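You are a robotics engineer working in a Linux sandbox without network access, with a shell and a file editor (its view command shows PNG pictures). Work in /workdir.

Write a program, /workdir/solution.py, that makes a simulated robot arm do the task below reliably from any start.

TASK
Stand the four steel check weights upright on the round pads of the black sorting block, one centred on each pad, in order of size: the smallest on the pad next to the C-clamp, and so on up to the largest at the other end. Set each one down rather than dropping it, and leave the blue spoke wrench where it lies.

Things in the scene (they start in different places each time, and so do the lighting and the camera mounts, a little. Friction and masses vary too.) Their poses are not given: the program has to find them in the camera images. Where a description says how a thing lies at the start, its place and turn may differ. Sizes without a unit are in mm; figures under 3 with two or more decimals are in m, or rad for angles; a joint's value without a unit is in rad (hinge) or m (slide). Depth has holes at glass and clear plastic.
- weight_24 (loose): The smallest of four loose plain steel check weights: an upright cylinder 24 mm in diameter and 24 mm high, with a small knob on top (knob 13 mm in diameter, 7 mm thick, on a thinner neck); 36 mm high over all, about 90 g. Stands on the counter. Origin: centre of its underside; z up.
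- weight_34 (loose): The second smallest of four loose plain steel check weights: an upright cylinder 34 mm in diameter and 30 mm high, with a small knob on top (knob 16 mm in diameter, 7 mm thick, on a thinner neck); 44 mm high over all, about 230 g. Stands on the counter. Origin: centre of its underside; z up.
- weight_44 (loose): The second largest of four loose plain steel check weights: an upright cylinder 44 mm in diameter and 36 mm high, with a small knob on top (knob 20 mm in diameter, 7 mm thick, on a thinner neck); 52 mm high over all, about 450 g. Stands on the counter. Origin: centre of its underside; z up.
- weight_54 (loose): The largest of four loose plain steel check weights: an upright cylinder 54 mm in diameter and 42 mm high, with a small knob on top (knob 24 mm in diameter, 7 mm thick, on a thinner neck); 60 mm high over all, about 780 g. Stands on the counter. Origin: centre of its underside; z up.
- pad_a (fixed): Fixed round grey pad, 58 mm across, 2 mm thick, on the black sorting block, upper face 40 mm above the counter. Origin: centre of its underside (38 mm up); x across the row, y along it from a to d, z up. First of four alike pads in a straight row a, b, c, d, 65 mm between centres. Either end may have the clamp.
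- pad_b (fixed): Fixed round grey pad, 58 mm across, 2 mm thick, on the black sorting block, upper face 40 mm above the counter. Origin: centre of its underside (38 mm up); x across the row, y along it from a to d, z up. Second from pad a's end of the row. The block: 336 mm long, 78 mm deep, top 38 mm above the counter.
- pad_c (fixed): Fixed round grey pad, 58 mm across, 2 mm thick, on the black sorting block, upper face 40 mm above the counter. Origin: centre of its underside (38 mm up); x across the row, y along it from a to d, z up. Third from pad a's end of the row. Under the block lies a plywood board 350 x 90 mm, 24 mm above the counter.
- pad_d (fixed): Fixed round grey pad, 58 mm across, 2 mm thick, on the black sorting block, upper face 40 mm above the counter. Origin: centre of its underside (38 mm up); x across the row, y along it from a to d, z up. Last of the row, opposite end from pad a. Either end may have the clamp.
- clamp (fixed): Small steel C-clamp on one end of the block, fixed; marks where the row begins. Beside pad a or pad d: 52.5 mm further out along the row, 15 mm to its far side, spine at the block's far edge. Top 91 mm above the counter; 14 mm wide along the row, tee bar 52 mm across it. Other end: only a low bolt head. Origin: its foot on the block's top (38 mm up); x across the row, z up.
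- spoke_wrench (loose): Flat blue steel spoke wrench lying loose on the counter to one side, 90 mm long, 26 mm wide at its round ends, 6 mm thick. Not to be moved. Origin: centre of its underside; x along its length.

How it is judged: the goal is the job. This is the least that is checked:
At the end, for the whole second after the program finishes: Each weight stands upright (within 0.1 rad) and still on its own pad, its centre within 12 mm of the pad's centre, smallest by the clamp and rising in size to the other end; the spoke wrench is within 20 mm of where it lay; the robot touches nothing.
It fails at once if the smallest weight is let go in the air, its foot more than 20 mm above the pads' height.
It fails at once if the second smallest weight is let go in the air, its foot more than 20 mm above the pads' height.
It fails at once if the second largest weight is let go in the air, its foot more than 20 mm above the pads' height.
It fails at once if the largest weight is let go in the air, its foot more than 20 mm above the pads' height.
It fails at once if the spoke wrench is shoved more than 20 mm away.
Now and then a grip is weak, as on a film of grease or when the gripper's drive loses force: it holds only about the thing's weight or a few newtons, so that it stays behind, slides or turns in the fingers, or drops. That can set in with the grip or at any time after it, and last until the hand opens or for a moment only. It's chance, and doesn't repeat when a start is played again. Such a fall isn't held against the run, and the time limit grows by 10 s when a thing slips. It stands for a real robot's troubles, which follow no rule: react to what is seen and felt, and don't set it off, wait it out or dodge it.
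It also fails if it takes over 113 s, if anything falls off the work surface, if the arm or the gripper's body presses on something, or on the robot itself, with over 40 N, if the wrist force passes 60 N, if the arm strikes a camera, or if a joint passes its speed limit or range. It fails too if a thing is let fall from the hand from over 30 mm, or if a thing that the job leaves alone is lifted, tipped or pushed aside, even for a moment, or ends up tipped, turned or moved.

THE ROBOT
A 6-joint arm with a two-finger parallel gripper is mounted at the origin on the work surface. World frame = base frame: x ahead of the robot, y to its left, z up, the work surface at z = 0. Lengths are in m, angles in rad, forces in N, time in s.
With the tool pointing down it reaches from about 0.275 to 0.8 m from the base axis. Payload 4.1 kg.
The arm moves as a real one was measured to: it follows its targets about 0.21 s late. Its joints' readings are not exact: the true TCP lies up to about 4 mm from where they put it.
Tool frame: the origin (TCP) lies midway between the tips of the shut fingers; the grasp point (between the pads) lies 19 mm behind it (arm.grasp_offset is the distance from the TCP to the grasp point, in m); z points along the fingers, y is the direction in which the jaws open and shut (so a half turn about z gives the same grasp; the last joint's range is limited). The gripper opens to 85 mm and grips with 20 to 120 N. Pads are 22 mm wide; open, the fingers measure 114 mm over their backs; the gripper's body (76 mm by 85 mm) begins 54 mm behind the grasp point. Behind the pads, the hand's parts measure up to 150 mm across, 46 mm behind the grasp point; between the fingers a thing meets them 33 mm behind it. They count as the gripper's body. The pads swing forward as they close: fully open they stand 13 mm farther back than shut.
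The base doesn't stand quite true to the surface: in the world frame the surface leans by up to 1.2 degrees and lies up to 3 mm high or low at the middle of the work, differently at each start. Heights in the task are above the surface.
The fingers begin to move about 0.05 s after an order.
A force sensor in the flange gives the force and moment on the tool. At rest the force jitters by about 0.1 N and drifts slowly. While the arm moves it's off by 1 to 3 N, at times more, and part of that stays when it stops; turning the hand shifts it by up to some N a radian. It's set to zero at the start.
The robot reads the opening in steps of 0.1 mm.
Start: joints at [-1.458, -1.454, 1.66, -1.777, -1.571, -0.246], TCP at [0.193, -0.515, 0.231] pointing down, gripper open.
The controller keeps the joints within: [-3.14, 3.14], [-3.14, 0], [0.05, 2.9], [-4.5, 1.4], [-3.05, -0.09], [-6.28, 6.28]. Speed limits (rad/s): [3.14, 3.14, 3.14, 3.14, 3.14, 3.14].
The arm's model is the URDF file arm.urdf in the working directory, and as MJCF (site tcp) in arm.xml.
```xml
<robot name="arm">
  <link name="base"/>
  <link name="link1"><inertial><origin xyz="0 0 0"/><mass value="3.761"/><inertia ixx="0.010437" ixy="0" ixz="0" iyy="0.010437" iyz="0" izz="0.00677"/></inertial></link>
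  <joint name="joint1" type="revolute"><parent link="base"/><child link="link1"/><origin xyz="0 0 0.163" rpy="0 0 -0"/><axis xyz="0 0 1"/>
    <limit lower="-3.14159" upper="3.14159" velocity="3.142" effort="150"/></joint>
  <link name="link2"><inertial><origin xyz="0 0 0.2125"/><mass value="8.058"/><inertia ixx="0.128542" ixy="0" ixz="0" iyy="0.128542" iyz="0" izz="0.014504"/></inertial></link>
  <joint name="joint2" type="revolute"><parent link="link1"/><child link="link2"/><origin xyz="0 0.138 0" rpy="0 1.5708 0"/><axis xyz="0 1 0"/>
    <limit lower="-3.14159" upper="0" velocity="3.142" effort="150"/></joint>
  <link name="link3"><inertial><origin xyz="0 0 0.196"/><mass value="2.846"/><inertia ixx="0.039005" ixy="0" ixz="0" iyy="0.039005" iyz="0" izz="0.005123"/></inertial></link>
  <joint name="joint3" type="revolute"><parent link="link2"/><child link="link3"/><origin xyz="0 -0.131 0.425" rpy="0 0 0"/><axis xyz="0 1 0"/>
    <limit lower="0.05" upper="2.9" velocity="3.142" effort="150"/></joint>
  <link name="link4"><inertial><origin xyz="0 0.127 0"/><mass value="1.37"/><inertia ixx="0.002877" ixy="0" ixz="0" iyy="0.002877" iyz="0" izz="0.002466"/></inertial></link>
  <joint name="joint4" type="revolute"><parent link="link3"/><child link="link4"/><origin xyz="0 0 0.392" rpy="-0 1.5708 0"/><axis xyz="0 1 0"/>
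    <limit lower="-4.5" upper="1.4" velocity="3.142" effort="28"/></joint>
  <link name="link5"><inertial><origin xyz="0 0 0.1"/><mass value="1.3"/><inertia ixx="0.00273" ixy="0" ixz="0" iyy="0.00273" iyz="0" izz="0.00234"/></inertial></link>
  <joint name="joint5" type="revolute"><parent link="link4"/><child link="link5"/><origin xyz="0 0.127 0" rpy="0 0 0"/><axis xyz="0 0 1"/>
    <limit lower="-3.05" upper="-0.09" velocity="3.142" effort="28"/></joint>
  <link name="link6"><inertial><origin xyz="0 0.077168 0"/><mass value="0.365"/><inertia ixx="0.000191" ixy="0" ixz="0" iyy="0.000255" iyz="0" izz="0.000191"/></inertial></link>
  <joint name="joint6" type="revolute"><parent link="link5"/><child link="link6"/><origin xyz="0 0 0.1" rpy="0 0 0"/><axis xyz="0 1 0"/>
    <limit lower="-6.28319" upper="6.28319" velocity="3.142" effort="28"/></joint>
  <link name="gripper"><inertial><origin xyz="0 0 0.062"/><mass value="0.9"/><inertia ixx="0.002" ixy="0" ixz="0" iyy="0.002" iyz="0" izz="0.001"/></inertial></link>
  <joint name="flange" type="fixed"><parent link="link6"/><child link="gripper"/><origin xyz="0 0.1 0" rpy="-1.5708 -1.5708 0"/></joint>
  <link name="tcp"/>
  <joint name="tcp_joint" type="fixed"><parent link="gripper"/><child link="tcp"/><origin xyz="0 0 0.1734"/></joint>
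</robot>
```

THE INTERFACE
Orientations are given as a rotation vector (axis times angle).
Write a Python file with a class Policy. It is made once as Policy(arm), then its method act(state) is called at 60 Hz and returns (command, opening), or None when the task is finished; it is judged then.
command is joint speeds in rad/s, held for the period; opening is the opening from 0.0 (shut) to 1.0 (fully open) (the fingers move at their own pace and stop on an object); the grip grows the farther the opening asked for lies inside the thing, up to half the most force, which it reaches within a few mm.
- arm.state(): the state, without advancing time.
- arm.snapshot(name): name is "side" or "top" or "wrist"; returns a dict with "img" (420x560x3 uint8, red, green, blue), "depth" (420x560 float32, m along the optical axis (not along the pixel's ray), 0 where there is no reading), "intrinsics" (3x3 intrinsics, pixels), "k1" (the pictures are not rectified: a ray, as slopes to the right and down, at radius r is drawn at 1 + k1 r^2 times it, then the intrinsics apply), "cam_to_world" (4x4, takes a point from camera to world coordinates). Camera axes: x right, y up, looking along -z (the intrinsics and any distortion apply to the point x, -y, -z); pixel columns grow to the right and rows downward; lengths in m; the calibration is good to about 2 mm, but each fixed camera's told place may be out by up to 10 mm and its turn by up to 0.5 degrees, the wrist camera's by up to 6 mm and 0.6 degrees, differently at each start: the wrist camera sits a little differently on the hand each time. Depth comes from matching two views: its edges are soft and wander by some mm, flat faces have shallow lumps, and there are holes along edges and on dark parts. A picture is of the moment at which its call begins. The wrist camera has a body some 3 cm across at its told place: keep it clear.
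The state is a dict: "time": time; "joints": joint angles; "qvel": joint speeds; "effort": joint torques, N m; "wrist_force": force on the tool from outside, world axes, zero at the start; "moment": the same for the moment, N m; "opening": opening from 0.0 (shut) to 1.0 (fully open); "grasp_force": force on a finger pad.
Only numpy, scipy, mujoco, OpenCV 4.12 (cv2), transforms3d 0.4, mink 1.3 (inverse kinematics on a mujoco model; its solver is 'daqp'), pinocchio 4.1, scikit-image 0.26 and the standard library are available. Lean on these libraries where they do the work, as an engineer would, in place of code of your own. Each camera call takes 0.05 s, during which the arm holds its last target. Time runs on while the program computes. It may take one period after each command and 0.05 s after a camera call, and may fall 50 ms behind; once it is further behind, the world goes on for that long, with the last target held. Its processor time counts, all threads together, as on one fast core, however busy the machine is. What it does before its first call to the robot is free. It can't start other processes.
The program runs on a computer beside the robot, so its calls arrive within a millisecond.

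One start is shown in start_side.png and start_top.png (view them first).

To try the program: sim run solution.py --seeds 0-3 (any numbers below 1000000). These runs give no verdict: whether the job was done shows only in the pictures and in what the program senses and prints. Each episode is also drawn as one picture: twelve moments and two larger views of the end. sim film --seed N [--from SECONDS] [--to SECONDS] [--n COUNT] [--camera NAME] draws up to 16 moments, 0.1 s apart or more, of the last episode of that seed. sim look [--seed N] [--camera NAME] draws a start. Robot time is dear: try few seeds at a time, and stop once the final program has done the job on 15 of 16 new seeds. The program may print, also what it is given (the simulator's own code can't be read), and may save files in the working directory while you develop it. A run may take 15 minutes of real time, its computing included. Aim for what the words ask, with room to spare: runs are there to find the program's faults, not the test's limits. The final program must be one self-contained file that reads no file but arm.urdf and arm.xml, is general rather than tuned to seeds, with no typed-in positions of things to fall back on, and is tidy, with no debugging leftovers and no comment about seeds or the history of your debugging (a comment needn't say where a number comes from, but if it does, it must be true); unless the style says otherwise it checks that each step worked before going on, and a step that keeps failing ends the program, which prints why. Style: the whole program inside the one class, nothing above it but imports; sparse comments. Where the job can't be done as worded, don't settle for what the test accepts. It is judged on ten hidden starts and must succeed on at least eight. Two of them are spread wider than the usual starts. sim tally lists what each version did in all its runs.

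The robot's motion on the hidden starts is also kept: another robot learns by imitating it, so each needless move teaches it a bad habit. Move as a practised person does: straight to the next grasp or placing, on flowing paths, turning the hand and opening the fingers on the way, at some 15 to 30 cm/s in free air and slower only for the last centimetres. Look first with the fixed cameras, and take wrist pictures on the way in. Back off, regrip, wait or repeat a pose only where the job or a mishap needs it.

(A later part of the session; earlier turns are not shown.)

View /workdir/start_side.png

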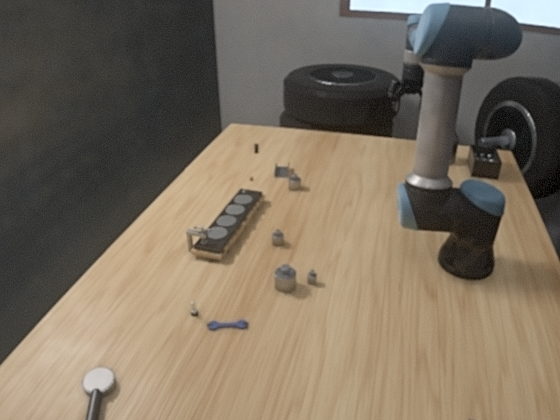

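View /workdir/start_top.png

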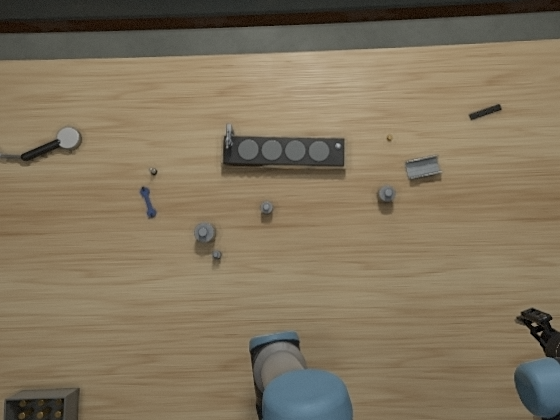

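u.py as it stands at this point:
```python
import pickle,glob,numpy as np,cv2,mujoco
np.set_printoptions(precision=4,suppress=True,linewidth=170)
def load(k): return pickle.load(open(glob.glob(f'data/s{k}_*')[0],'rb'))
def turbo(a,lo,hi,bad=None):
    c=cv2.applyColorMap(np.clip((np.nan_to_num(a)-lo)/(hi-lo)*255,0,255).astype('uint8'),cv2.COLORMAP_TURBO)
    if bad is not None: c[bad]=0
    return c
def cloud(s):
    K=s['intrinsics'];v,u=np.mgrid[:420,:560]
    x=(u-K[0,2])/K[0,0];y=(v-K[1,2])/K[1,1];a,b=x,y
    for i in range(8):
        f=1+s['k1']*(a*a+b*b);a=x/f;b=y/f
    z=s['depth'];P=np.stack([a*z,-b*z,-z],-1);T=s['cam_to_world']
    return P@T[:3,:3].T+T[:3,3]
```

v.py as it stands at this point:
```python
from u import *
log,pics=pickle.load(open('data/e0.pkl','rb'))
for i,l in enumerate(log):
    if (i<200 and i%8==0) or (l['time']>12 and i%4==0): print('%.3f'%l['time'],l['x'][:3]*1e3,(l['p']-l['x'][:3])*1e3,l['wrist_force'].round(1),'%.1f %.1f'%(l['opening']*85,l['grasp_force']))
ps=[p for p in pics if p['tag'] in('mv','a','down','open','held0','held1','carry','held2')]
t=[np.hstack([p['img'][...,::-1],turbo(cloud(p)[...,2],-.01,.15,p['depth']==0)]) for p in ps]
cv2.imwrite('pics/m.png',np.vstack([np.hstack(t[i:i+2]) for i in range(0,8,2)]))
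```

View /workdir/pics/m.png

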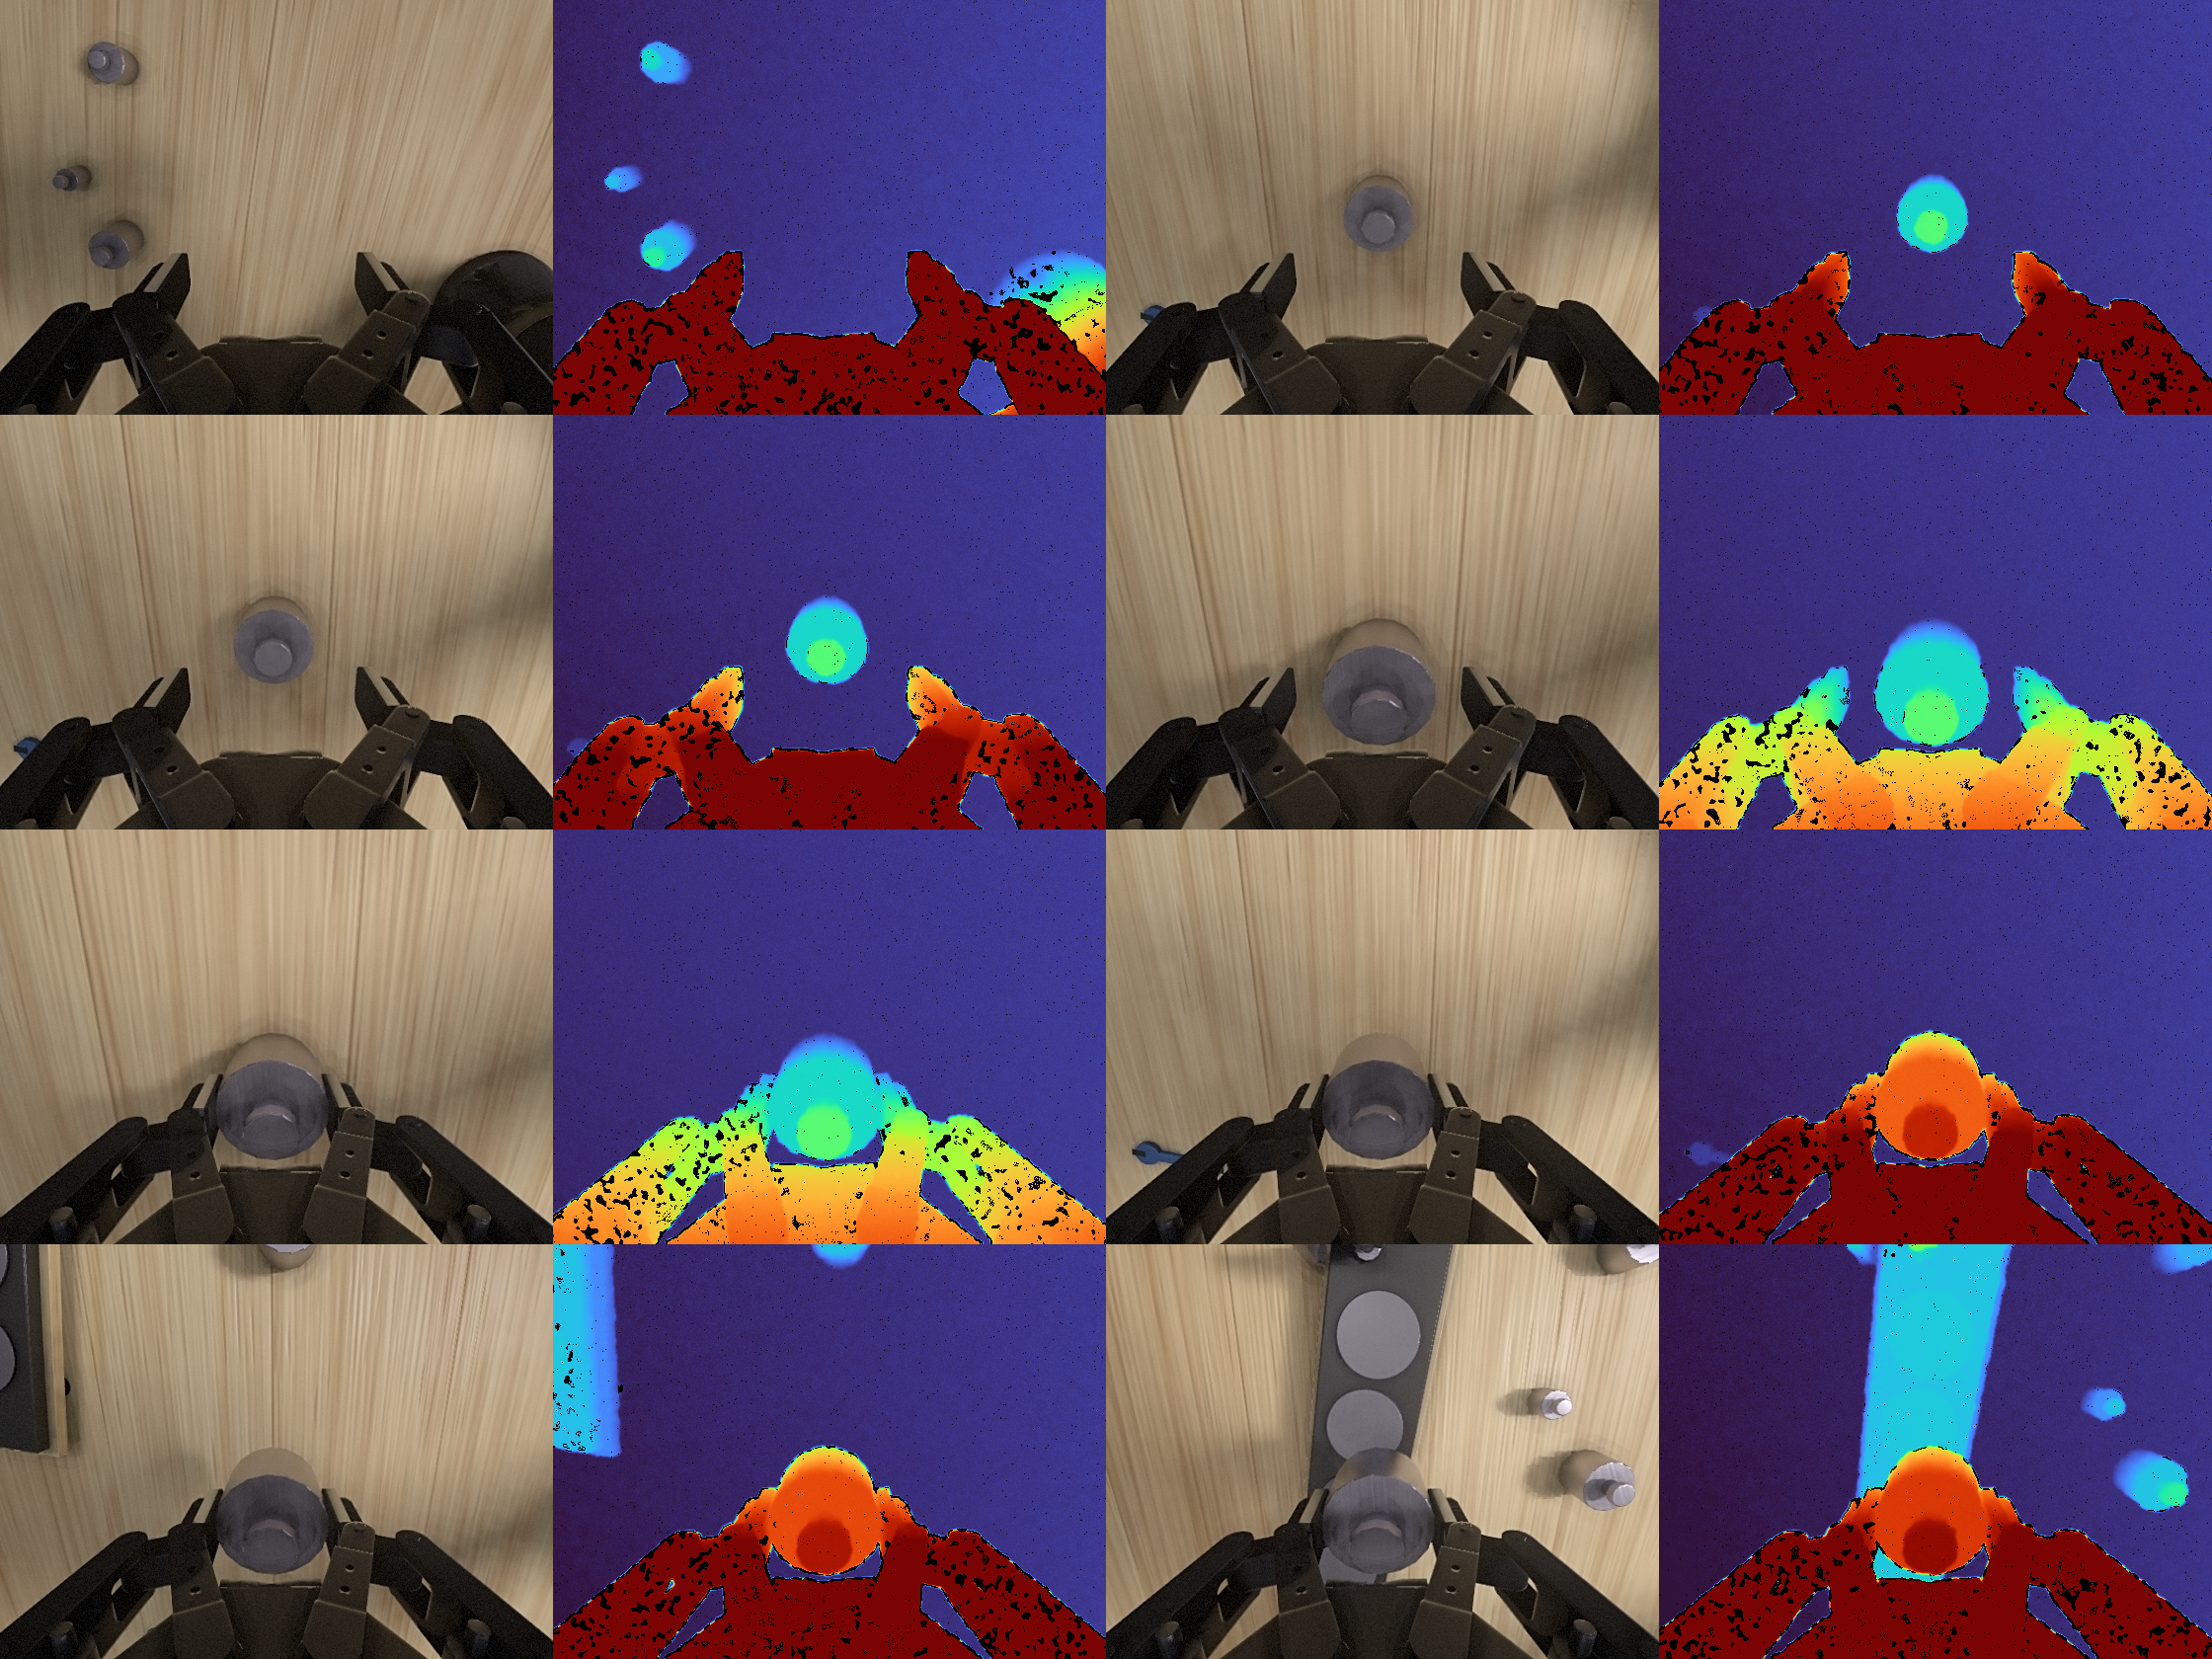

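```bash
cd /workdir; cat > solution.py <<'E'
from types import SimpleNamespace

import cv2
import mujoco
import numpy as np
from scipy import ndimage, optimize, signal
from scipy.spatial.transform import Rotation


class Policy:
    """Stands four check weights on the pads of the sorting block, smallest by the clamp.

    Everything is worked out in a frame laid on the counter. A hand pose is (x, y, z, yaw,
    tilt, roll), with zero angles pointing straight down. Motion is a queue of per-tick pose
    steps to which smooth moves are added, so that they overlap and blend.
    """

    class Mishap(Exception):
        """A step went wrong and may be tried again."""

    RATE = 60
    SPEED, LIFT_SPEED, CREEP_SPEED, TURN_SPEED = 0.28, 0.2, 0.008, 1.4
    STROKE = 0.085
    # diameter, body height, whole height, knob diameter
    SIZES = [(0.024, 0.024, 0.036, 0.013), (0.034, 0.030, 0.044, 0.016),
             (0.044, 0.036, 0.052, 0.020), (0.054, 0.042, 0.060, 0.024)]
    PADS = 0.065 * (np.arange(4) - 1.5)
    PAD_RADIUS, PAD_HEIGHT = 0.029, 0.040
    TIP_CORNER = np.array([0.008, 0.0, -0.0135])  # between the open tips' corners facing the camera
    CELL, MAP_CORNER, MAP_SHAPE = 0.004, np.array([-0.1, -0.9]), (280, 450)
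    HEADROOM = 0.022
    TRIES = 5
    UP = np.array([0.0, 0.0, 1.0])

    def __init__(self, arm):
        self.arm = arm
        self.model = mujoco.MjModel.from_xml_path("arm.xml")
        self.data = mujoco.MjData(self.model)
        self.weights = [SimpleNamespace(d=d, r=d / 2, body=body, height=height, knob=knob, index=i,
                                        name=f"the {d * 1000:.0f} mm weight", foot=None,
                                        axis=self.UP, done=False, tries=0)
                        for i, (d, body, height, knob) in enumerate(self.SIZES)]
        self.frame, self.origin = np.eye(3), np.zeros(3)
        self.rays = {}
        self.camera_fix = np.zeros(3)
        self.level = 0.0
        self.registered = False
        self.plan = np.zeros((0, 6))
        self.forces = []
        self.gap = self.STROKE
        self.held = None
        self.job = self.work()

    def act(self, state):
        self.state = state
        self.forces = self.forces[-14:] + [state["wrist_force"]]
        try:
            next(self.job)
        except StopIteration:
            return None
        except RuntimeError as why:
            print(f"Giving up: {why}")
            return None
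        if len(self.plan):
            self.pose, self.plan = self.pose + self.plan[0], self.plan[1:]
        step = self.inverse(self.pose) - self.joints
        step /= max(1.0, np.abs(step).max() * self.RATE / 2.5)
        self.joints = self.joints + step
        return step * self.RATE, self.gap / self.STROKE

    # ---- the job

    def work(self):
        self.calibrate_wrist()
        self.survey()
        self.joints = np.array(self.state["joints"])
        place, turn = self.forward(self.joints)
        self.pose = np.r_[place, Rotation.from_matrix(turn * [1, -1, -1]).as_euler("ZYX")]
        while todo := [w for w in self.weights if not w.done]:
            w = next((w for w in todo if w.foot is None), todo[0])
            w.tries += 1
            try:
                if w.foot is None:
                    yield from self.search(w)
                yield from self.pick(w)
                yield from self.put(w)
            except self.Mishap as why:
                print(f"{self.state['time']:.1f} s, {w.name}: {why}")
                if w.tries >= self.TRIES or self.held:
                    raise RuntimeError(f"{w.name}, try {w.tries}: {why}")
                self.brake()
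        self.move(self.UP * 0.07)
        yield from self.wait(len(self.plan) + 12)
        print("All four weights stand on their pads.")

    def pick(self, w):
        grasp, gap = self.choose_grasp(w)
        yield from self.travel(grasp, gap, w.foot[2] + w.height + 0.03)
        view = self.look("wrist")
        expected = w.foot
        if not self.locate(w, view):
            yield from self.wait(len(self.plan) + 12)
            if not self.locate(w, self.look("wrist")):
                w.foot = None
                raise self.Mishap("it is not where it was last seen")
        if not self.registered:
            self.register(w, w.foot - expected)
        grasp, gap = self.choose_grasp(w, grasp)
        yield from self.line_up(grasp)
        self.move(grasp - self.goal())
        while len(self.plan) or self.tcp()[0][2] > grasp[2] + 0.004:
            if np.linalg.norm(self.jolt()) > 12:
                yield from self.back_off()
                raise self.Mishap("the fingers met something on the way down")
            yield from self.wait(1)
        yield from self.grip(w)

    def grip(self, w):
        self.gap = w.d - 0.009
        for _ in range(45):
            yield from self.wait(1)
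            width = self.state["opening"] * self.STROKE
            if self.state["grasp_force"] > 20 and abs(width - w.d) < 0.005:
                place, turn = self.tcp()
                w.hand_foot, w.hand_axis = (w.foot - place) @ turn, w.axis @ turn
                self.held = w
                return
        yield from self.release(w)
        raise self.Mishap("no firm grip")

    def put(self, w):
        """Sets the held weight on its pad, or upright on the counter if the hand has to lean."""
        on_pad = abs(self.hand_tilt(w)) < 0.3
        spot, yaw = (self.pad(w), self.row_yaw()) if on_pad else self.free_spot(w)
        yield from self.travel(self.setting_pose(w, spot, yaw), self.gap)
        view = self.look("wrist")
        self.locate_in_hand(w, view)
        if on_pad and abs(self.hand_tilt(w)) > 0.4:
            return (yield from self.put(w))
        if on_pad:
            self.fit_row(view)
        spot = self.pad(w) if on_pad else np.r_[spot[:2], self.level]
        pose = self.setting_pose(w, spot, yaw)
        yield from self.line_up(pose)
        yield from self.touch_down(pose)
        yield from self.release(w)
        w.foot, w.axis = spot, self.UP
        if not self.locate(w, self.look("wrist"), between_fingers=True):
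            w.foot = None
            raise self.Mishap("it did not stay where it was set down")
        if on_pad and not self.seated(w):
            raise self.Mishap("it is not centred on its pad")
        w.done = on_pad

    def touch_down(self, pose):
        self.move(pose + np.r_[self.UP * 0.0035, 0, 0, 0] - self.goal())
        creep = np.zeros((round(0.008 / self.CREEP_SPEED * self.RATE), 6))
        creep[:, 2] = -self.CREEP_SPEED / self.RATE
        self.queue(creep, len(self.plan) - 3)
        while len(self.plan):
            above, jolt = self.tcp()[0][2] - pose[2], self.jolt()[2]
            if jolt > (3 if above < 0.004 else 8):
                if above > 0.018:
                    yield from self.back_off()
                    raise self.Mishap("something is in the way of setting it down")
                self.plan = self.plan[:0]
                return
            yield from self.wait(1)

    def release(self, w):
        self.held = None
        self.gap = w.d + 0.018
        for _ in range(self.RATE):
            yield from self.wait(1)
            if self.state["opening"] * self.STROKE > w.d + 0.008:
                return
        raise RuntimeError("the fingers do not open")

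    def search(self, w):
        """Finds a weight that got away: first from where the hand is, then from farther off."""
        self.gap = self.STROKE
        for height in (0.11, 0.2, 0.2, 0.2):
            self.move(self.UP * max(0.0, self.level + height - self.goal()[2]))
            yield from self.wait(len(self.plan) + 10)
            view = self.look("wrist")
            self.check_others(w, view)
            if self.find(w, view):
                return
            if height < 0.2:
                continue
            strays = self.strays(self.look("top"))
            x, y = self.goal()[:2]
            aside = np.array([x, y - np.copysign(0.25, y)])
            xy = np.median(strays[0], axis=0)[:2] if strays else aside
            xy = xy * np.clip(np.linalg.norm(xy), 0.32, 0.75) / np.linalg.norm(xy)
            yield from self.travel(np.r_[xy, self.goal()[2], self.row_yaw(), 0, 0], self.gap)
        raise self.Mishap("it cannot be found")

    def check_others(self, lost, view):
        """A falling weight may have knocked the others."""
        place, turn = view.tcp
        for w in self.weights:
            if w is lost or w.foot is None:
                continue
            here = view.points[np.linalg.norm(view.points[:, :2] - w.foot[:2], axis=1) < w.r]
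            if self.locate(w, view):
                w.done = w.done and self.seated(w)
            elif len(here) > 200 and here[:, 2].max() < w.foot[2] + 0.01:
                w.foot, w.done = None, False

    def seated(self, w):
        off = w.foot - self.pad(w)
        return np.linalg.norm(off[:2]) < 0.005 and abs(off[2]) < 0.005 and w.axis[2] > 0.995

    # ---- choosing hand poses

    def pad(self, w):
        return self.row + np.r_[self.PADS[w.index] * self.heading(self.row_angle), 0]

    def row_yaw(self):
        """The yaw that puts the jaws across the row."""
        return self.row_angle + np.pi * np.round((-np.pi / 2 - self.row_angle) / np.pi)

    def hand_tilt(self, w):
        """The hand's tilt at which the held weight is upright."""
        return np.arctan2(-w.hand_axis[0], -w.hand_axis[2])

    def setting_pose(self, w, spot, yaw):
        tilt = self.hand_tilt(w)
        angles = np.array([yaw, np.clip(tilt, -1.05, 0.9), 0])
        rim = w.r * abs(np.sin(tilt - angles[1]))
        return np.r_[spot + self.UP * rim - self.rotation(angles) @ w.hand_foot, angles]

    def grasp_pose(self, w, yaw, tilt):
        angles = np.array([yaw, tilt, 0])
        along = self.rotation(angles)[:, 2]
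        if w.axis[2] > 0.95:
            return np.r_[w.foot + w.axis * max(0.008, w.height - 0.042), angles]
        middle = w.foot + w.axis * (w.body / 2 + 0.003)
        reach_past = min(0.01, (w.r - 0.003 - 0.011 * abs(np.sin(tilt))) / np.cos(tilt))
        return np.r_[middle + along * reach_past, angles]

    def choose_grasp(self, w, chosen=None):
        """The grasp with room for the fingers that needs least turning; or `chosen`, updated."""
        lean, now = np.arccos(np.clip(w.axis[2], -1, 1)), self.goal()[3]
        if lean > 1.9:
            raise RuntimeError(f"{w.name} is upside down")
        if lean < 0.1:
            options = [(self.row_yaw() + turn, 0.0) for turn in np.radians(np.arange(-90, 91, 10))]
        else:
            bearing = np.arctan2(w.axis[1], w.axis[0])
            tilts = [lean] if lean < 0.32 else np.linspace(max(0, lean - 1.0), min(lean, 0.8), 4)
            options = [(self.unwrap(bearing + flip), tilt * np.cos(flip))
                       for flip in (0, np.pi) for tilt in tilts
                       if flip == 0 or lean - tilt < 0.9]
        if chosen is not None:
            yaw, tilt = min(options, key=lambda o: np.abs(o - chosen[3:5]).sum())
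            return self.grasp_pose(w, yaw, tilt), self.gap
        maps = self.margin_maps(w)
        best = None
        for gap, penalty in ((w.d + 0.026, 0.0), (w.d + 0.014, 2.0)):
            hand = self.hand_points(gap)
            for yaw, tilt in options:
                pose = self.grasp_pose(w, yaw, tilt)
                cost = (penalty + self.crowding(pose, hand, maps)
                        + 0.5 * abs(yaw - self.row_yaw()) + 0.2 * abs(yaw - now)
                        + abs(abs(tilt) - lean / 2))
                if best is None or cost < best[0]:
                    best = cost, pose, gap
        if not np.isfinite(best[0]):
            raise self.Mishap("it is out of reach or there is no room for the fingers")
        return best[1:]

    def free_spot(self, w):
        """A clear place on the counter nearby, and a yaw, for standing a weight up."""
        maps, now = self.margin_maps(w), self.goal()
        hand = self.hand_points(w.d + 0.018)
        room = ndimage.distance_transform_edt(maps[0] == 0) * self.CELL
        options = []
        for offset in self.grid(0.2, 0.04)[:, :2]:
            xy = now[:2] + offset
            if 0.36 < np.linalg.norm(xy) < 0.62 and xy[0] > 0.25 and room[self.cells(xy)] > 0.07:
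                outward = np.arctan2(xy[1], xy[0]) + (np.pi if self.hand_tilt(w) < 0 else 0)
                for yaw in self.unwrap(outward + np.array([-0.8, 0, 0.8, np.pi])):
                    cost = 8 * np.linalg.norm(offset) + 0.5 * abs(yaw - now[3])
                    options.append((cost, np.r_[xy, self.level], yaw))
        for _, spot, yaw in sorted(options, key=lambda o: o[0]):
            if self.crowding(self.setting_pose(w, spot, yaw), hand, maps) == 0:
                return spot, yaw
        raise RuntimeError(f"no clear place to stand {w.name} up")

    def crowding(self, pose, hand, maps):
        """Zero if the hand has ample room at a pose, infinite if it does not fit or reach."""
        turn = self.rotation(pose[3:])
        wrist = np.linalg.norm((pose[:3] - 0.273 * turn[:, 2])[:2])
        camera = np.linalg.norm((pose[:3] + turn @ [0.074, 0, -0.143])[:2])
        if not 0.27 < wrist < 0.81 or camera < 0.23:
            return np.inf
        points = pose[:3] + hand @ turn.T
        cells, heights = self.cells(points), points[:, 2] - self.level
        for tops, cost in zip(maps, (np.inf, 12.0, 5.0, 2.0, 0.7)):
            if np.any((tops[cells] > 0) & (tops[cells] + 0.005 > heights)):
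                return cost
        return 0.0

    def hand_points(self, gap):
        """Points on the hand's outline, in the tool frame."""
        def block(x, y, z):
            axes = [np.linspace(a, b, int((b - a) / step) + 2)
                    for (a, b), step in ((x, 0.012), (y, 0.012), (z, 0.03))]
            return np.stack(np.meshgrid(*axes), -1).reshape(-1, 3)
        inner = gap / 2
        side = np.vstack([block((-0.011, 0.011), (inner, inner + 0.0145), (-0.035, 0)),
                          block((-0.018, 0.018), (inner, inner + 0.026), (-0.06, -0.04)),
                          block((-0.02, 0.02), (0.02, 0.075), (-0.08, -0.06))])
        return np.vstack([side, side * [1, -1, 1],
                          block((-0.038, 0.038), (-0.043, 0.043), (-0.15, -0.073)),
                          block((0.055, 0.093), (-0.018, 0.018), (-0.16, -0.125))])

    def outline(self, w, foot, axis):
        """Points on a weight's surface."""
        across = np.linalg.svd(axis[None])[2][1:]
        ring = self.heading(np.linspace(0, 2 * np.pi, 32, endpoint=False)) @ across
        rings = [(w.r, h) for h in np.linspace(0, w.body, 6)]
        rings += [(w.r * 0.7, w.body), (w.knob / 2, w.height - 0.007), (w.knob / 2, w.height),
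                  (w.knob / 4, w.height)]
        return np.vstack([foot + axis * h + ring * r for r, h in rings])

    def height_map(self, without=None):
        """Heights above the counter of everything known, but for one weight."""
        block = self.grid(0.175, 0.0025)
        block = block[np.abs(block[:, 1]) < 0.046] + self.UP * self.PAD_HEIGHT
        clamp = self.grid(0.045, 0.0025)
        clamp = clamp[np.abs(clamp[:, 0]) < 0.008] + [-0.15, 0, 0.091]
        turn = Rotation.from_euler("z", self.row_angle).as_matrix()
        clamp[:, 1] += 0.02 * np.sign(turn[:2, 1] @ self.row[:2])
        parts = [self.clutter, np.vstack([block, clamp]) @ turn.T + np.r_[self.row[:2], 0]]
        parts += [self.outline(w, w.foot - self.UP * self.level, w.axis)
                  for w in self.weights if w is not without and w.foot is not None]
        points = np.vstack(parts)
        tops = np.zeros(self.MAP_SHAPE, np.float32)
        np.maximum.at(tops, self.cells(points), points[:, 2].astype(np.float32))
        return tops

    def margin_maps(self, without):
        tops = self.height_map(without)
        return [self.widen(tops, cells) for cells in range(5)]

    def widen(self, tops, cells):
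        return cv2.dilate(tops, cv2.getStructuringElement(cv2.MORPH_ELLIPSE, (2 * cells + 1,) * 2))

    def cells(self, points):
        index = ((points[..., :2] - self.MAP_CORNER) / self.CELL).astype(int)
        index = np.clip(index, 0, np.array(self.MAP_SHAPE) - 1)
        return index[..., 0], index[..., 1]

    # ---- motion

    def travel(self, target, gap, lowest=0.0):
        """Rises and crosses over to above a pose; returns when the descent may begin."""
        start, w = self.goal(), self.held
        delta = target - start
        length = np.linalg.norm(delta[:2])
        share = np.linspace(0, 1, max(int(length / 0.012), 8))
        bow = self.bow(start[:2], target[:2])

        def along(s):
            return np.outer(s, delta * [1, 1, 0, 1, 1, 1]) + np.outer(4 * s * (1 - s), bow)

        path = start + along(share)
        hand = self.hand_points(w.d if w else max(gap, self.gap))
        if w:
            hand = np.vstack([hand, self.outline(w, w.hand_foot, w.hand_axis)[::3]])
        offsets = hand @ self.rotation(path[:, 3:]).transpose(0, 2, 1)
        tops = self.widen(self.height_map(w), 3)[self.cells(path[:, None, :3] + offsets)]
        needed = (tops - offsets[..., 2]).max(axis=1) + self.level + self.HEADROOM
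        if w and not self.aloft(w):
            needed[:2] = np.maximum(needed[:2], w.foot[2] + w.height + 0.004)
        cruise = max(needed.max() + 0.003, lowest, target[2] + 0.025)
        if cruise < start[2] < cruise + 0.015:
            cruise = start[2]

        turning = max(abs(delta[3]), 1.5 * abs(delta[4]))
        progress = self.profile(max(length / self.SPEED, turning / self.TURN_SPEED))
        climb = cruise - start[2]
        rise = self.profile(climb / self.LIFT_SPEED)
        if climb < 0 and -climb / self.LIFT_SPEED > length / self.SPEED:
            progress = self.profile(max(-climb / self.LIFT_SPEED, turning / self.TURN_SPEED))
        delay = 0
        if climb < 0:
            rise = progress
        else:
            span = len(rise) + len(progress) + 20
            heights = start[2] + climb * self.lagged(rise, 0, span)
            for delay in range(0, len(rise), 2):
                s = self.lagged(progress, delay, span)
                moved = s * max(length, 0.1 * turning) > 0.003
                if np.all(heights[moved] >= np.interp(s[moved], share, needed) - 0.002):
                    break
        self.queue(np.outer(np.diff(rise), np.r_[self.UP * climb, 0, 0, 0]))
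        self.queue(np.diff(along(progress), axis=0), delay)
        lead = min(delay + 12, len(self.plan) - 12)
        yield from self.wait(lead)
        self.gap = gap
        yield from self.wait(len(self.plan) - 12)

    def aloft(self, w):
        return self.goal()[2] > w.foot[2] + w.height

    def bow(self, start, end):
        """The sideways bulge that keeps a path clear of the arm's base."""
        s = np.linspace(0, 1, 21)[:, None]
        outward = (start + end) / np.linalg.norm(start + end)
        limit = min(0.32, np.linalg.norm(start), np.linalg.norm(end)) - 0.002
        for bulge in np.arange(0, 0.3, 0.01):
            path = start + s * (end - start) + 4 * s * (1 - s) * bulge * outward
            if np.linalg.norm(path, axis=1).min() > limit:
                break
        return np.r_[bulge * outward, 0, 0, 0, 0]

    def line_up(self, pose):
        """Blends in a correction above a pose; a large one gets a head start on the descent."""
        delta = (pose - self.goal()) * [1, 1, 0, 1, 1, 1]
        ticks = self.move(delta)
        if np.linalg.norm(delta[:2]) > 0.008 or np.abs(delta[3:]).max() > 0.1:
            yield from self.wait(ticks - 14)

    def back_off(self):
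        self.plan = self.plan[:0]
        jump = np.zeros((4, 6))
        jump[:, 2] = (self.tcp()[0][2] + 0.002 - self.pose[2]) / len(jump)
        self.queue(jump)
        self.move(self.UP * 0.02)
        yield from self.wait(len(self.plan))

    def brake(self):
        self.plan = self.plan[:1] * np.linspace(1, 0, 12)[:, None] if len(self.plan) else self.plan

    def wait(self, ticks):
        for _ in range(ticks):
            w = self.held
            if w and self.state["opening"] * self.STROKE < self.gap + 0.002:
                self.held, w.foot = None, None
                raise self.Mishap("it slipped out of the fingers")
            yield

    def move(self, delta):
        delta = np.r_[delta, np.zeros(6 - len(delta))]
        if np.abs(delta).max() < 1e-5:
            return 0
        progress = self.profile(max(np.linalg.norm(delta[:3]) / self.LIFT_SPEED,
                                    np.abs(delta[3:]).max() / self.TURN_SPEED))
        self.queue(np.outer(np.diff(progress), delta))
        return len(progress)

    def queue(self, steps, delay=0):
        plan = np.zeros((max(len(self.plan), delay + len(steps)), 6))
        plan[:len(self.plan)] = self.plan
        plan[delay:delay + len(steps)] += steps
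        self.plan = plan

    def profile(self, seconds):
        """Progress from 0 to 1, tick by tick, of a move that takes `seconds` at full speed."""
        ramp = np.clip(0.12 + 0.5 * seconds, 0.16, 0.4)
        speed = np.convolve(np.ones(round(max(seconds, ramp) * self.RATE)),
                            np.hanning(round(ramp * self.RATE) + 2)[1:-1])
        return np.r_[0, np.cumsum(speed) / speed.sum()]

    def lagged(self, progress, delay, ticks):
        """Progress as the arm follows it: the lag rounds off corners."""
        ordered = np.r_[np.zeros(delay), progress, np.ones(ticks)][:ticks]
        return signal.lfilter([0.15], [1, -0.85], ordered)

    def goal(self):
        return self.pose + self.plan.sum(axis=0)

    def jolt(self):
        return self.forces[-1] - np.median(self.forces, axis=0)

    # ---- kinematics

    def forward(self, joints):
        self.data.qpos[:] = joints
        mujoco.mj_kinematics(self.model, self.data)
        site = self.data.site("tcp")
        return (site.xpos - self.origin) @ self.frame, self.frame.T @ site.xmat.reshape(3, 3)

    def inverse(self, pose):
        joints, jacobian, wanted = self.joints.copy(), np.zeros((6, 6)), self.rotation(pose[3:])
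        for _ in range(2):
            place, turn = self.forward(joints)
            mujoco.mj_comPos(self.model, self.data)
            mujoco.mj_jacSite(self.model, self.data, jacobian[:3], jacobian[3:], 0)
            twist = Rotation.from_matrix(wanted @ turn.T).as_rotvec()
            error = np.r_[self.frame @ (pose[:3] - place), self.frame @ twist]
            joints += np.linalg.solve(jacobian.T @ jacobian + 1e-5 * np.eye(6), jacobian.T @ error)
        return np.clip(joints, self.model.jnt_range[:, 0] + 0.03, self.model.jnt_range[:, 1] - 0.03)

    def tcp(self):
        return self.forward(self.state["joints"])

    def rotation(self, angles):
        return Rotation.from_euler("ZYX", angles).as_matrix() * [1, -1, -1]

    def heading(self, angle):
        return np.stack([np.cos(angle), np.sin(angle)], axis=-1)

    def unwrap(self, yaw):
        return (yaw + 1.5 * np.pi) % (2 * np.pi) - 1.5 * np.pi

    def grid(self, half, step):
        line = np.arange(-half, half + step / 2, step)
        return np.stack(np.meshgrid(line, line, [0.0]), -1).reshape(-1, 3)

    # ---- seeing

    def slopes(self, shot, pixels):
        """Rays in camera axes, of unit depth, through pixels (column, row)."""
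        k = shot["intrinsics"]
        drawn = ray = ((pixels - k[:2, 2]) / [k[0, 0], k[1, 1]]).astype(np.float32)
        for _ in range(3):
            ray = drawn / (1 + shot["k1"] * (ray[..., :1] ** 2 + ray[..., 1:] ** 2))
        return np.stack([ray[..., 0], -ray[..., 1], -np.ones_like(ray[..., 0])], -1)

    def look(self, name):
        place, turn = self.forward(self.arm.state()["joints"])
        shot = self.arm.snapshot(name)
        depth = shot["depth"]
        if name not in self.rays:
            rows, columns = np.indices(depth.shape)
            self.rays[name] = self.slopes(shot, np.stack([columns, rows], -1))
        axes = self.frame.T @ shot["cam_to_world"][:3, :3]
        eye = (shot["cam_to_world"][:3, 3] - self.origin) @ self.frame
        if name == "wrist":
            eye = eye + turn @ self.camera_fix
        depth = np.where(depth > 0, depth, cv2.medianBlur(depth, 3))
        cloud = cv2.transform(self.rays[name] * depth[..., None], np.c_[axes, eye])
        view = SimpleNamespace(name=name, shot=shot, axes=axes, eye=eye, cloud=cloud,
                               valid=depth > 0, tcp=(place, turn))
        step = cv2.morphologyEx(depth, cv2.MORPH_GRADIENT, np.ones((3, 3), np.uint8))
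        sharp = view.valid & (step < 10 * depth / shot["intrinsics"][0, 0])
        view.points = cloud[::2, ::2][sharp[::2, ::2]]
        if name == "wrist":
            z = view.points[:, 2]
            near = np.abs(view.points[:, :2] - place[:2].astype(np.float32)) < 0.12
            counter = z[near[:, 0] & near[:, 1] & (np.abs(z - self.level) < 0.02)]
            if len(counter) > 1000:
                self.level = float(np.median(counter))
        return view

    def calibrate_wrist(self):
        """Finds how the wrist camera sits from where it sees the corners of the open fingertips."""
        place, turn = self.tcp()
        shot = self.arm.snapshot("wrist")
        red, depth = shot["img"][..., 0], shot["depth"]
        rows, columns = np.indices(depth.shape)
        self.rays["wrist"] = self.slopes(shot, np.stack([columns, rows], -1))
        close = ((depth > 0) & (depth < 0.18)).astype(np.uint8)
        hand = cv2.dilate(close, np.ones((9, 9), np.uint8)) > 0
        around = (cv2.dilate(close, np.ones((31, 31), np.uint8)) > 0) & ~hand
        middle, corners = depth.shape[1] // 2, []
        for side in (-1, 1):
            half = (side * (columns - middle) > 0) & (np.abs(columns - middle) < 130)
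            tip = half & (rows < np.argmax((hand & half).sum(axis=1) > 12) + 25)
            finger = hand & tip & (red < 0.68 * np.median(red[around & tip]))
            top = np.argmax(finger.sum(axis=1) >= 6)
            inner = np.where(finger, side * columns, np.inf)[top + 2:top + 8].min(axis=1)
            corners.append((side * (np.median(inner) - 0.5), top - 0.5))
        if np.isfinite(corners).all():
            left, right = self.slopes(shot, np.array(corners))
            seen = (left + right) / 2 * self.STROKE / np.linalg.norm(left - right)
            fix = self.TIP_CORNER - ((shot["cam_to_world"] @ np.r_[seen, 1])[:3] - place) @ turn
            if np.abs(fix).max() < 0.01:
                self.camera_fix = fix
                return
        print("The fingertips are not clear in the wrist picture; using the camera's told place.")

    def survey(self):
        """Finds the counter, the block, the clamp and the weights with the top camera."""
        view = self.look("top")
        x, y, z = np.moveaxis(view.cloud, -1, 0)
        area = view.valid & (x > 0.15) & (np.hypot(x, y) > 0.22) & (np.hypot(x, y) < 0.88)
        flat = view.cloud[area & (np.abs(z) < 0.04)][::11].astype(float)
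        basis, plane = np.c_[flat[:, :2], np.ones(len(flat))], [0, 0, np.median(flat[:, 2])]
        for tolerance in (0.02, 0.008, 0.004):
            keep = np.abs(basis @ plane - flat[:, 2]) < tolerance
            plane = np.linalg.lstsq(basis[keep], flat[keep, 2], rcond=None)[0]
        self.frame = Rotation.from_rotvec([plane[1], -plane[0], 0]).as_matrix()
        self.origin = self.UP * plane[2]
        view.axes, view.eye = self.frame.T @ view.axes, (view.eye - self.origin) @ self.frame
        cloud = view.cloud = cv2.transform(view.cloud, np.c_[self.frame.T, -self.origin @ self.frame])
        heights = cv2.medianBlur(np.where(view.valid, cloud[..., 2], 0), 3)
        area &= cv2.dilate((heights > 0.12).astype(np.uint8), np.ones((11, 11), np.uint8)) == 0

        labels, count = ndimage.label(area & (heights > 0.028))
        if not count:
            raise RuntimeError("the block is not in sight")
        block = cloud[labels == np.bincount(labels.ravel())[1:].argmax() + 1]
        top = block[block[:, 2] < 0.046, :2]
        direction = np.linalg.eigh(np.cov(top.T))[1][:, 1]
        self.row = np.r_[top.mean(axis=0), self.PAD_HEIGHT]
        self.row_angle = np.arctan2(direction[1], direction[0])
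        if not self.fit_row(view):
            raise RuntimeError("the pads are not in sight")
        tall = self.along_row(block[block[:, 2] > 0.058])[0]
        ends = [np.sum(np.abs(tall - end) < 0.02) for end in (-0.15, 0.15)]
        if max(ends) < 2 * min(ends) + 5:
            raise RuntimeError("cannot tell which end has the clamp")
        self.row_angle += np.pi * np.argmax(ends)

        along, across = self.along_row(cloud)
        area &= ~((np.abs(along) < 0.18) & (np.abs(across) < 0.05))
        area &= ~((np.abs(along + 0.15) < 0.02) & (heights > 0.03) & (np.abs(across) < 0.08)
                  & (across * self.along_row(np.zeros(3))[1] < 0))
        labels, count = ndimage.label(area & (heights > 0.014))
        pixel = (view.eye[2] - 0.03) / view.shot["intrinsics"][0, 0]
        blobs, costs = [], []
        for label, box in enumerate(ndimage.find_objects(labels), 1):
            inside = labels[box] == label
            peak = heights[box][inside].max()
            upper = cloud[box][inside & (heights[box] > 0.55 * peak)]
            width = 2 * pixel * np.sqrt(len(upper) / np.pi)
            blobs.append((label, upper[:, :2].mean(axis=0)))
            costs.append([np.hypot(peak + 0.002 - w.height, 0.7 * (width - w.d)) for w in self.weights])
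        if len(blobs) < len(self.weights):
            raise RuntimeError("fewer than four weights are in sight")
        for i, j in zip(*optimize.linear_sum_assignment(costs)):
            if costs[i][j] > 0.016:
                raise RuntimeError(f"{self.weights[j].name} is not in sight")
            self.weights[j].foot = np.r_[blobs[i][1], 0]
            area &= cv2.dilate((labels == blobs[i][0]).astype(np.uint8), np.ones((7, 7), np.uint8)) == 0

        colour = view.shot["img"].astype(int)
        wrench = area & (colour[..., 2] > 1.25 * colour[..., 0] + 5) & (np.abs(heights) < 0.015)
        things = area & (heights > 0.007)
        self.clutter = np.vstack([cloud[things] + self.UP * 0.005, cloud[wrench] + self.UP * 0.015])

    def register(self, w, shift):
        """Shifts what the top camera saw to agree with the first weight the wrist camera saw."""
        self.registered = True
        self.row = self.row + shift
        self.clutter = self.clutter + shift * [1, 1, 0]
        self.top_shift = shift
        for other in self.weights:
            if other is not w and other.foot is not None:
                other.foot = other.foot + shift

    def along_row(self, points):
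        x, y = points[..., 0] - self.row[0], points[..., 1] - self.row[1]
        c, s = self.heading(self.row_angle)
        return x * c + y * s, y * c - x * s

    def fit_row(self, view):
        """Fits the row of pads to their rims in a picture, if enough of them shows."""
        level = cv2.inRange(view.cloud[..., 2], self.row[2] - 0.01, self.row[2] + 0.01)
        level = cv2.erode(level & view.valid.astype(np.uint8), np.ones((3, 3), np.uint8))
        shade = np.log(cv2.GaussianBlur(view.shot["img"][..., 1], (0, 0), 1).astype(np.float32) + 10)
        dx, dy = (cv2.Sobel(shade, cv2.CV_32F, *order) for order in ((1, 0), (0, 1)))
        edges = cv2.Canny((dx * 1000).astype(np.int16), (dy * 1000).astype(np.int16), 200, 400,
                          L2gradient=True)
        rows, columns = np.nonzero(edges & level)
        surface = view.cloud[::2, ::2][level[::2, ::2] > 0]
        along, across = self.along_row(surface)
        on_pads = np.hypot(np.abs(along[:, None] - self.PADS).min(axis=1), across) < 0.022
        if len(rows) < 60 or on_pads.sum() < 60:
            return False
        height = np.median(surface[on_pads, 2])

        def on_plane(pixels):
            rays = self.slopes(view.shot, pixels) @ view.axes.T
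            return view.eye[:2] + rays[:, :2] * (height - 0.0005 - view.eye[2]) / rays[:, 2:]

        pixels = np.c_[columns, rows]
        slope = np.c_[dx[rows, columns], dy[rows, columns]]
        slope /= np.linalg.norm(slope, axis=1, keepdims=True)
        rim = on_plane(pixels)
        tangent = on_plane(pixels + slope[:, ::-1] * [1, -1]) - rim
        inward = tangent[:, ::-1] * [1, -1] / np.linalg.norm(tangent, axis=1, keepdims=True)
        votes = rim + self.PAD_RADIUS * inward
        station = self.PADS[np.abs(self.along_row(votes)[0][:, None] - self.PADS).argmin(axis=1)]
        offsets = votes - self.row[:2] - np.outer(station, self.heading(self.row_angle))
        shifts = self.grid(0.021, 0.003)[:, :2]
        agree = np.sum((offsets[None] - shifts[:, None]) ** 2, axis=2) < 0.007 ** 2
        best = agree.sum(axis=1).argmax()
        rim, inward, station = rim[agree[best]], inward[agree[best]], station[agree[best]]
        if len(rim) < 60 or np.linalg.eigvalsh(inward.T @ inward)[0] < 12:
            return False

        def misfit(p):
            centres = p[:2] + np.outer(station, self.heading(p[2]))
            return np.r_[np.linalg.norm(rim - centres, axis=1) - self.PAD_RADIUS,
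                         stiffness * (p[2] - self.row_angle)]

        stiffness = 0.5 if view.name == "wrist" else 0.0
        p = optimize.least_squares(misfit, np.r_[self.row[:2] + shifts[best], self.row_angle],
                                   loss="soft_l1", f_scale=0.001, x_scale=[1, 1, 10], max_nfev=12).x
        self.row, self.row_angle = np.r_[p[:2], height], p[2]
        return True

    def distance(self, w, points, foot, axis):
        """Signed distance of points from a weight's surface, for one pose or several."""
        relative = points - foot[..., None, :]
        h = (relative @ axis[..., None])[..., 0]
        r = np.sqrt(np.maximum(np.einsum("...i,...i", relative, relative) - h * h, 0))
        nearest = np.inf
        for radius, low, high in ((w.r, 0, w.body), (0.3 * w.knob, w.body - 0.01, w.height),
                                  (w.knob / 2, w.height - 0.007, w.height)):
            a, b = r - radius, np.maximum(low - h, h - high)
            outside = np.sqrt(np.maximum(a, 0) ** 2 + np.maximum(b, 0) ** 2)
            nearest = np.minimum(nearest, outside + np.minimum(np.maximum(a, b), 0))
        return nearest

    def fit_weight(self, w, points, feet, axes, usual):
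        """Fits a weight from the best of some poses. An axis close to `usual` is taken as that.

        Returns foot, axis and the share of the points around it that it explains.
        """
        if len(points) < 40:
            return None, None, 0.0
        points = points.astype(float)
        axes = np.broadcast_to(axes, feet.shape)
        d = np.abs(self.distance(w, points[::len(points) // 200 + 1], feet, axes))
        best = np.sum(np.clip(1 - d / 0.004, 0, 1) - 0.4 * ((d > 0.005) & (d < 0.012)), axis=1).argmax()
        foot, axis = feet[best], axes[best]
        near = points[self.distance(w, points, foot, axis) < 0.008]
        if len(near) < 40:
            return None, None, 0.0
        near = near[::len(near) // 400 + 1]

        def refine(foot, axis, free):
            across = np.linalg.svd(axis[None])[2][1:1 + free]

            def pose(p):
                turned = axis + p[3:] @ across / w.body
                turned = turned / np.linalg.norm(turned)
                return foot + p[:3] + w.body * (axis - turned), turned

            return pose(optimize.least_squares(
                lambda p: 1000 * self.distance(w, near, *pose(p / 1000)), np.zeros(3 + free),
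                loss="soft_l1", f_scale=0.5, ftol=1e-3, max_nfev=15).x / 1000)

        foot, axis = refine(foot, axis, 2)
        if axis @ usual > np.cos(0.1):
            foot, axis = refine(foot + w.body * (axis - usual), usual, 0)
        d = np.abs(self.distance(w, points, foot, axis))
        on = points[d < 0.002]
        if len(on) < 40 or np.sqrt(np.linalg.eigvalsh(np.cov(on.T))[1]) < 0.3 * w.r:
            return None, None, 0.0
        return foot, axis, len(on) / np.sum(d < 0.008)

    def loose_points(self, w, view, centre, between_fingers=False):
        """The points around a place that are not counter, block, hand or another weight."""
        points = view.points[view.points[:, 2] > self.level + 0.005]
        points = points[np.linalg.norm(points - centre.astype(np.float32), axis=1) < w.r + 0.05]
        place, turn = view.tcp
        tool = (points - place) @ turn
        keep = tool[:, 2] > 0.002
        if between_fingers:
            keep |= (np.abs(tool[:, 1]) < w.r - 0.002) & (tool[:, 2] > -0.048)
        if self.registered:
            along, across = self.along_row(points)
            keep &= ((np.abs(along) > 0.178) | (np.abs(across) > 0.048)
                     | (points[:, 2] > self.row[2] + 0.004))
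            for other in self.weights:
                if other is not w and other.done:
                    keep &= self.distance(other, points, other.foot, other.axis) > 0.004
        return points[keep]

    def locate(self, w, view, between_fingers=False):
        """Looks for a weight near where it is thought to be."""
        foot = w.foot if self.registered else np.r_[w.foot[:2], self.level]
        points = self.loose_points(w, view, foot + w.axis * w.height / 2, between_fingers)
        feet = foot + self.grid(0.008 if between_fingers else 0.028, 0.004)
        foot, axis, quality = self.fit_weight(w, points, feet, w.axis, self.UP)
        if quality > 0.7:
            w.foot, w.axis = foot, axis
        return quality > 0.7

    def locate_in_hand(self, w, view):
        """Measures how the weight sits in the fingers, as it may have slid or turned."""
        place, turn = view.tcp
        points = (self.loose_points(w, view, place, True) - place) @ turn
        middle = w.hand_foot + w.hand_axis * w.body / 2
        turns = Rotation.from_euler("y", np.arange(-1.2, 1.21, 0.3)).apply(w.hand_axis)
        slides = np.array([(x, 0, z) for x in (-0.006, 0, 0.006) for z in np.arange(-0.004, 0.025, 0.004)])
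        axes = np.repeat(turns, len(slides), axis=0)
        feet = middle + np.tile(slides, (len(turns), 1)) - axes * w.body / 2
        foot, axis, quality = self.fit_weight(w, points, feet, axes, w.hand_axis)
        if quality > 0.7:
            w.hand_foot, w.hand_axis = foot, axis

    def strays(self, view):
        """Clusters of points that stand where nothing is known to be, largest first."""
        place, turn = view.tcp
        points = view.points + (self.top_shift if view.name == "top" and self.registered else 0)
        heights = points[:, 2] - self.level
        reach = np.linalg.norm(points[:, :2], axis=1)
        known = self.widen(self.height_map(), 3)[self.cells(points)]
        points = points[(heights > known + 0.012) & ((points - place) @ turn[:, 2] > 0.002)
                        & (heights < 0.11) & (reach > 0.22) & (reach < 0.85) & (points[:, 0] > 0.15)]
        taken = np.zeros(self.MAP_SHAPE, np.uint8)
        taken[self.cells(points)] = 1
        labels, count = ndimage.label(self.widen(taken, 1))
        clusters = [points[labels[self.cells(points)] == k + 1] for k in range(count)]
        return sorted((c for c in clusters if len(c) >= (6 if view.name == "top" else 30)),
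                      key=len, reverse=True)

    def find(self, w, view):
        """Looks for a weight anywhere in a wrist picture, standing, leaning or lying."""
        for cluster in self.strays(view)[:3]:
            centre, top = np.median(cluster, axis=0), np.percentile(cluster[:, 2], 97)
            points = self.loose_points(w, view, centre)
            fits = []
            for lean in (0.0, 0.5, 1.0, np.pi / 2):
                bearings = np.arange(0, 2 * np.pi, np.pi / 8) if lean else np.zeros(1)
                axes = np.c_[np.sin(lean) * self.heading(bearings), np.full(len(bearings), np.cos(lean))]
                tall = self.outline(w, -axes[0] * w.body / 2, axes[0])[:, 2].max()
                middles = np.r_[centre[:2], top - tall] + self.grid(0.012, 0.006)
                axes = np.repeat(axes, len(middles), axis=0)
                feet = np.tile(middles, (len(bearings), 1)) - axes * w.body / 2
                foot, axis, quality = self.fit_weight(w, points, feet, axes, self.UP)
                if quality > 0.7:
                    fits.append((np.sum(np.abs(self.distance(w, points, foot, axis)) < 0.0015), foot, axis))
            if fits:
                _, w.foot, w.axis = max(fits, key=lambda fit: fit[0])
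                return True
        return False
E
cat > off.py <<'E'
from u import *
import time,sys
from solution import Policy
class A:
    def __init__(s,d): s.d=d
    def snapshot(s,n): return s.d[n]
    def state(s): return s.d['st']
for k in range(12):
    d=load(k);p=Policy(A(d));p.state=d['st'];t=time.process_time();p.calibrate_wrist();t1=time.process_time();p.survey()
    print(k,'%.3f %.3f'%(t1-t,time.process_time()-t1),p.camera_fix*1e3,p.row,'%.1f'%np.degrees(p.row_angle),len(p.clutter),np.ravel([w.foot[:2] for w in p.weights]).round(3))
log,pics=pickle.load(open('data/e0.pkl','rb'))
a=A(dict(wrist=pics[0],top=pics[1],st=pics[0]['st']));p=Policy(a);p.state=a.d['st'];p.calibrate_wrist();p.survey();print(p.row,p.row_angle)
w=p.weights[3]
for q in pics[3:]:
    a.d['wrist']=q;a.d['st']=q['st'];t=time.process_time();v=p.look('wrist');t1=time.process_time()
    if q['tag'] in('held0','held1','carry','held2'):
        if q['tag']=='held0': pl,tu=v.tcp;w.hand_foot,w.hand_axis=(w.foot-pl)@tu,w.axis@tu;print(w.hand_foot*1e3)
        p.locate_in_hand(w,v);r=(w.hand_foot*1e3,w.hand_axis,p.fit_row(v),p.row,p.row_angle)
    else:
        e=w.foot;r=(p.locate(w,v,q['tag']=='open'),w.foot*1e3,w.axis)
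        if not p.registered:p.register(w,w.foot-e)
    print(q['tag'],'%.3f %.3f'%(t1-t,time.process_time()-t1),'%.1f'%(p.level*1e3),*r)
E
OMP_NUM_THREADS=1 OPENBLAS_NUM_THREADS=1 python off.py
```

```text
Traceback (most recent call last):
  File "/workdir/off.py", line 9, in <module>
    d=load(k);p=Policy(A(d));p.state=d['st'];t=time.process_time();p.calibrate_wrist();t1=time.process_time();p.survey()
                                                                                                              ~~~~~~~~^^
  File "/workdir/solution.py", line 603, in survey
    if not self.fit_row(view):
           ~~~~~~~~~~~~^^^^^^
  File "/workdir/solution.py", line 655, in fit_row
    level = cv2.inRange(view.cloud[..., 2], self.row[2] - 0.01, self.row[2] + 0.01)
cv2.error: OpenCV(4.12.0) :-1: error: (-5:Bad argument) in function 'inRange'
> Overload resolution failed:
>  - lowerb is not a numpy array, neither a scalar
>  - Expected Ptr<cv::UMat> for argument 'lowerb'
```

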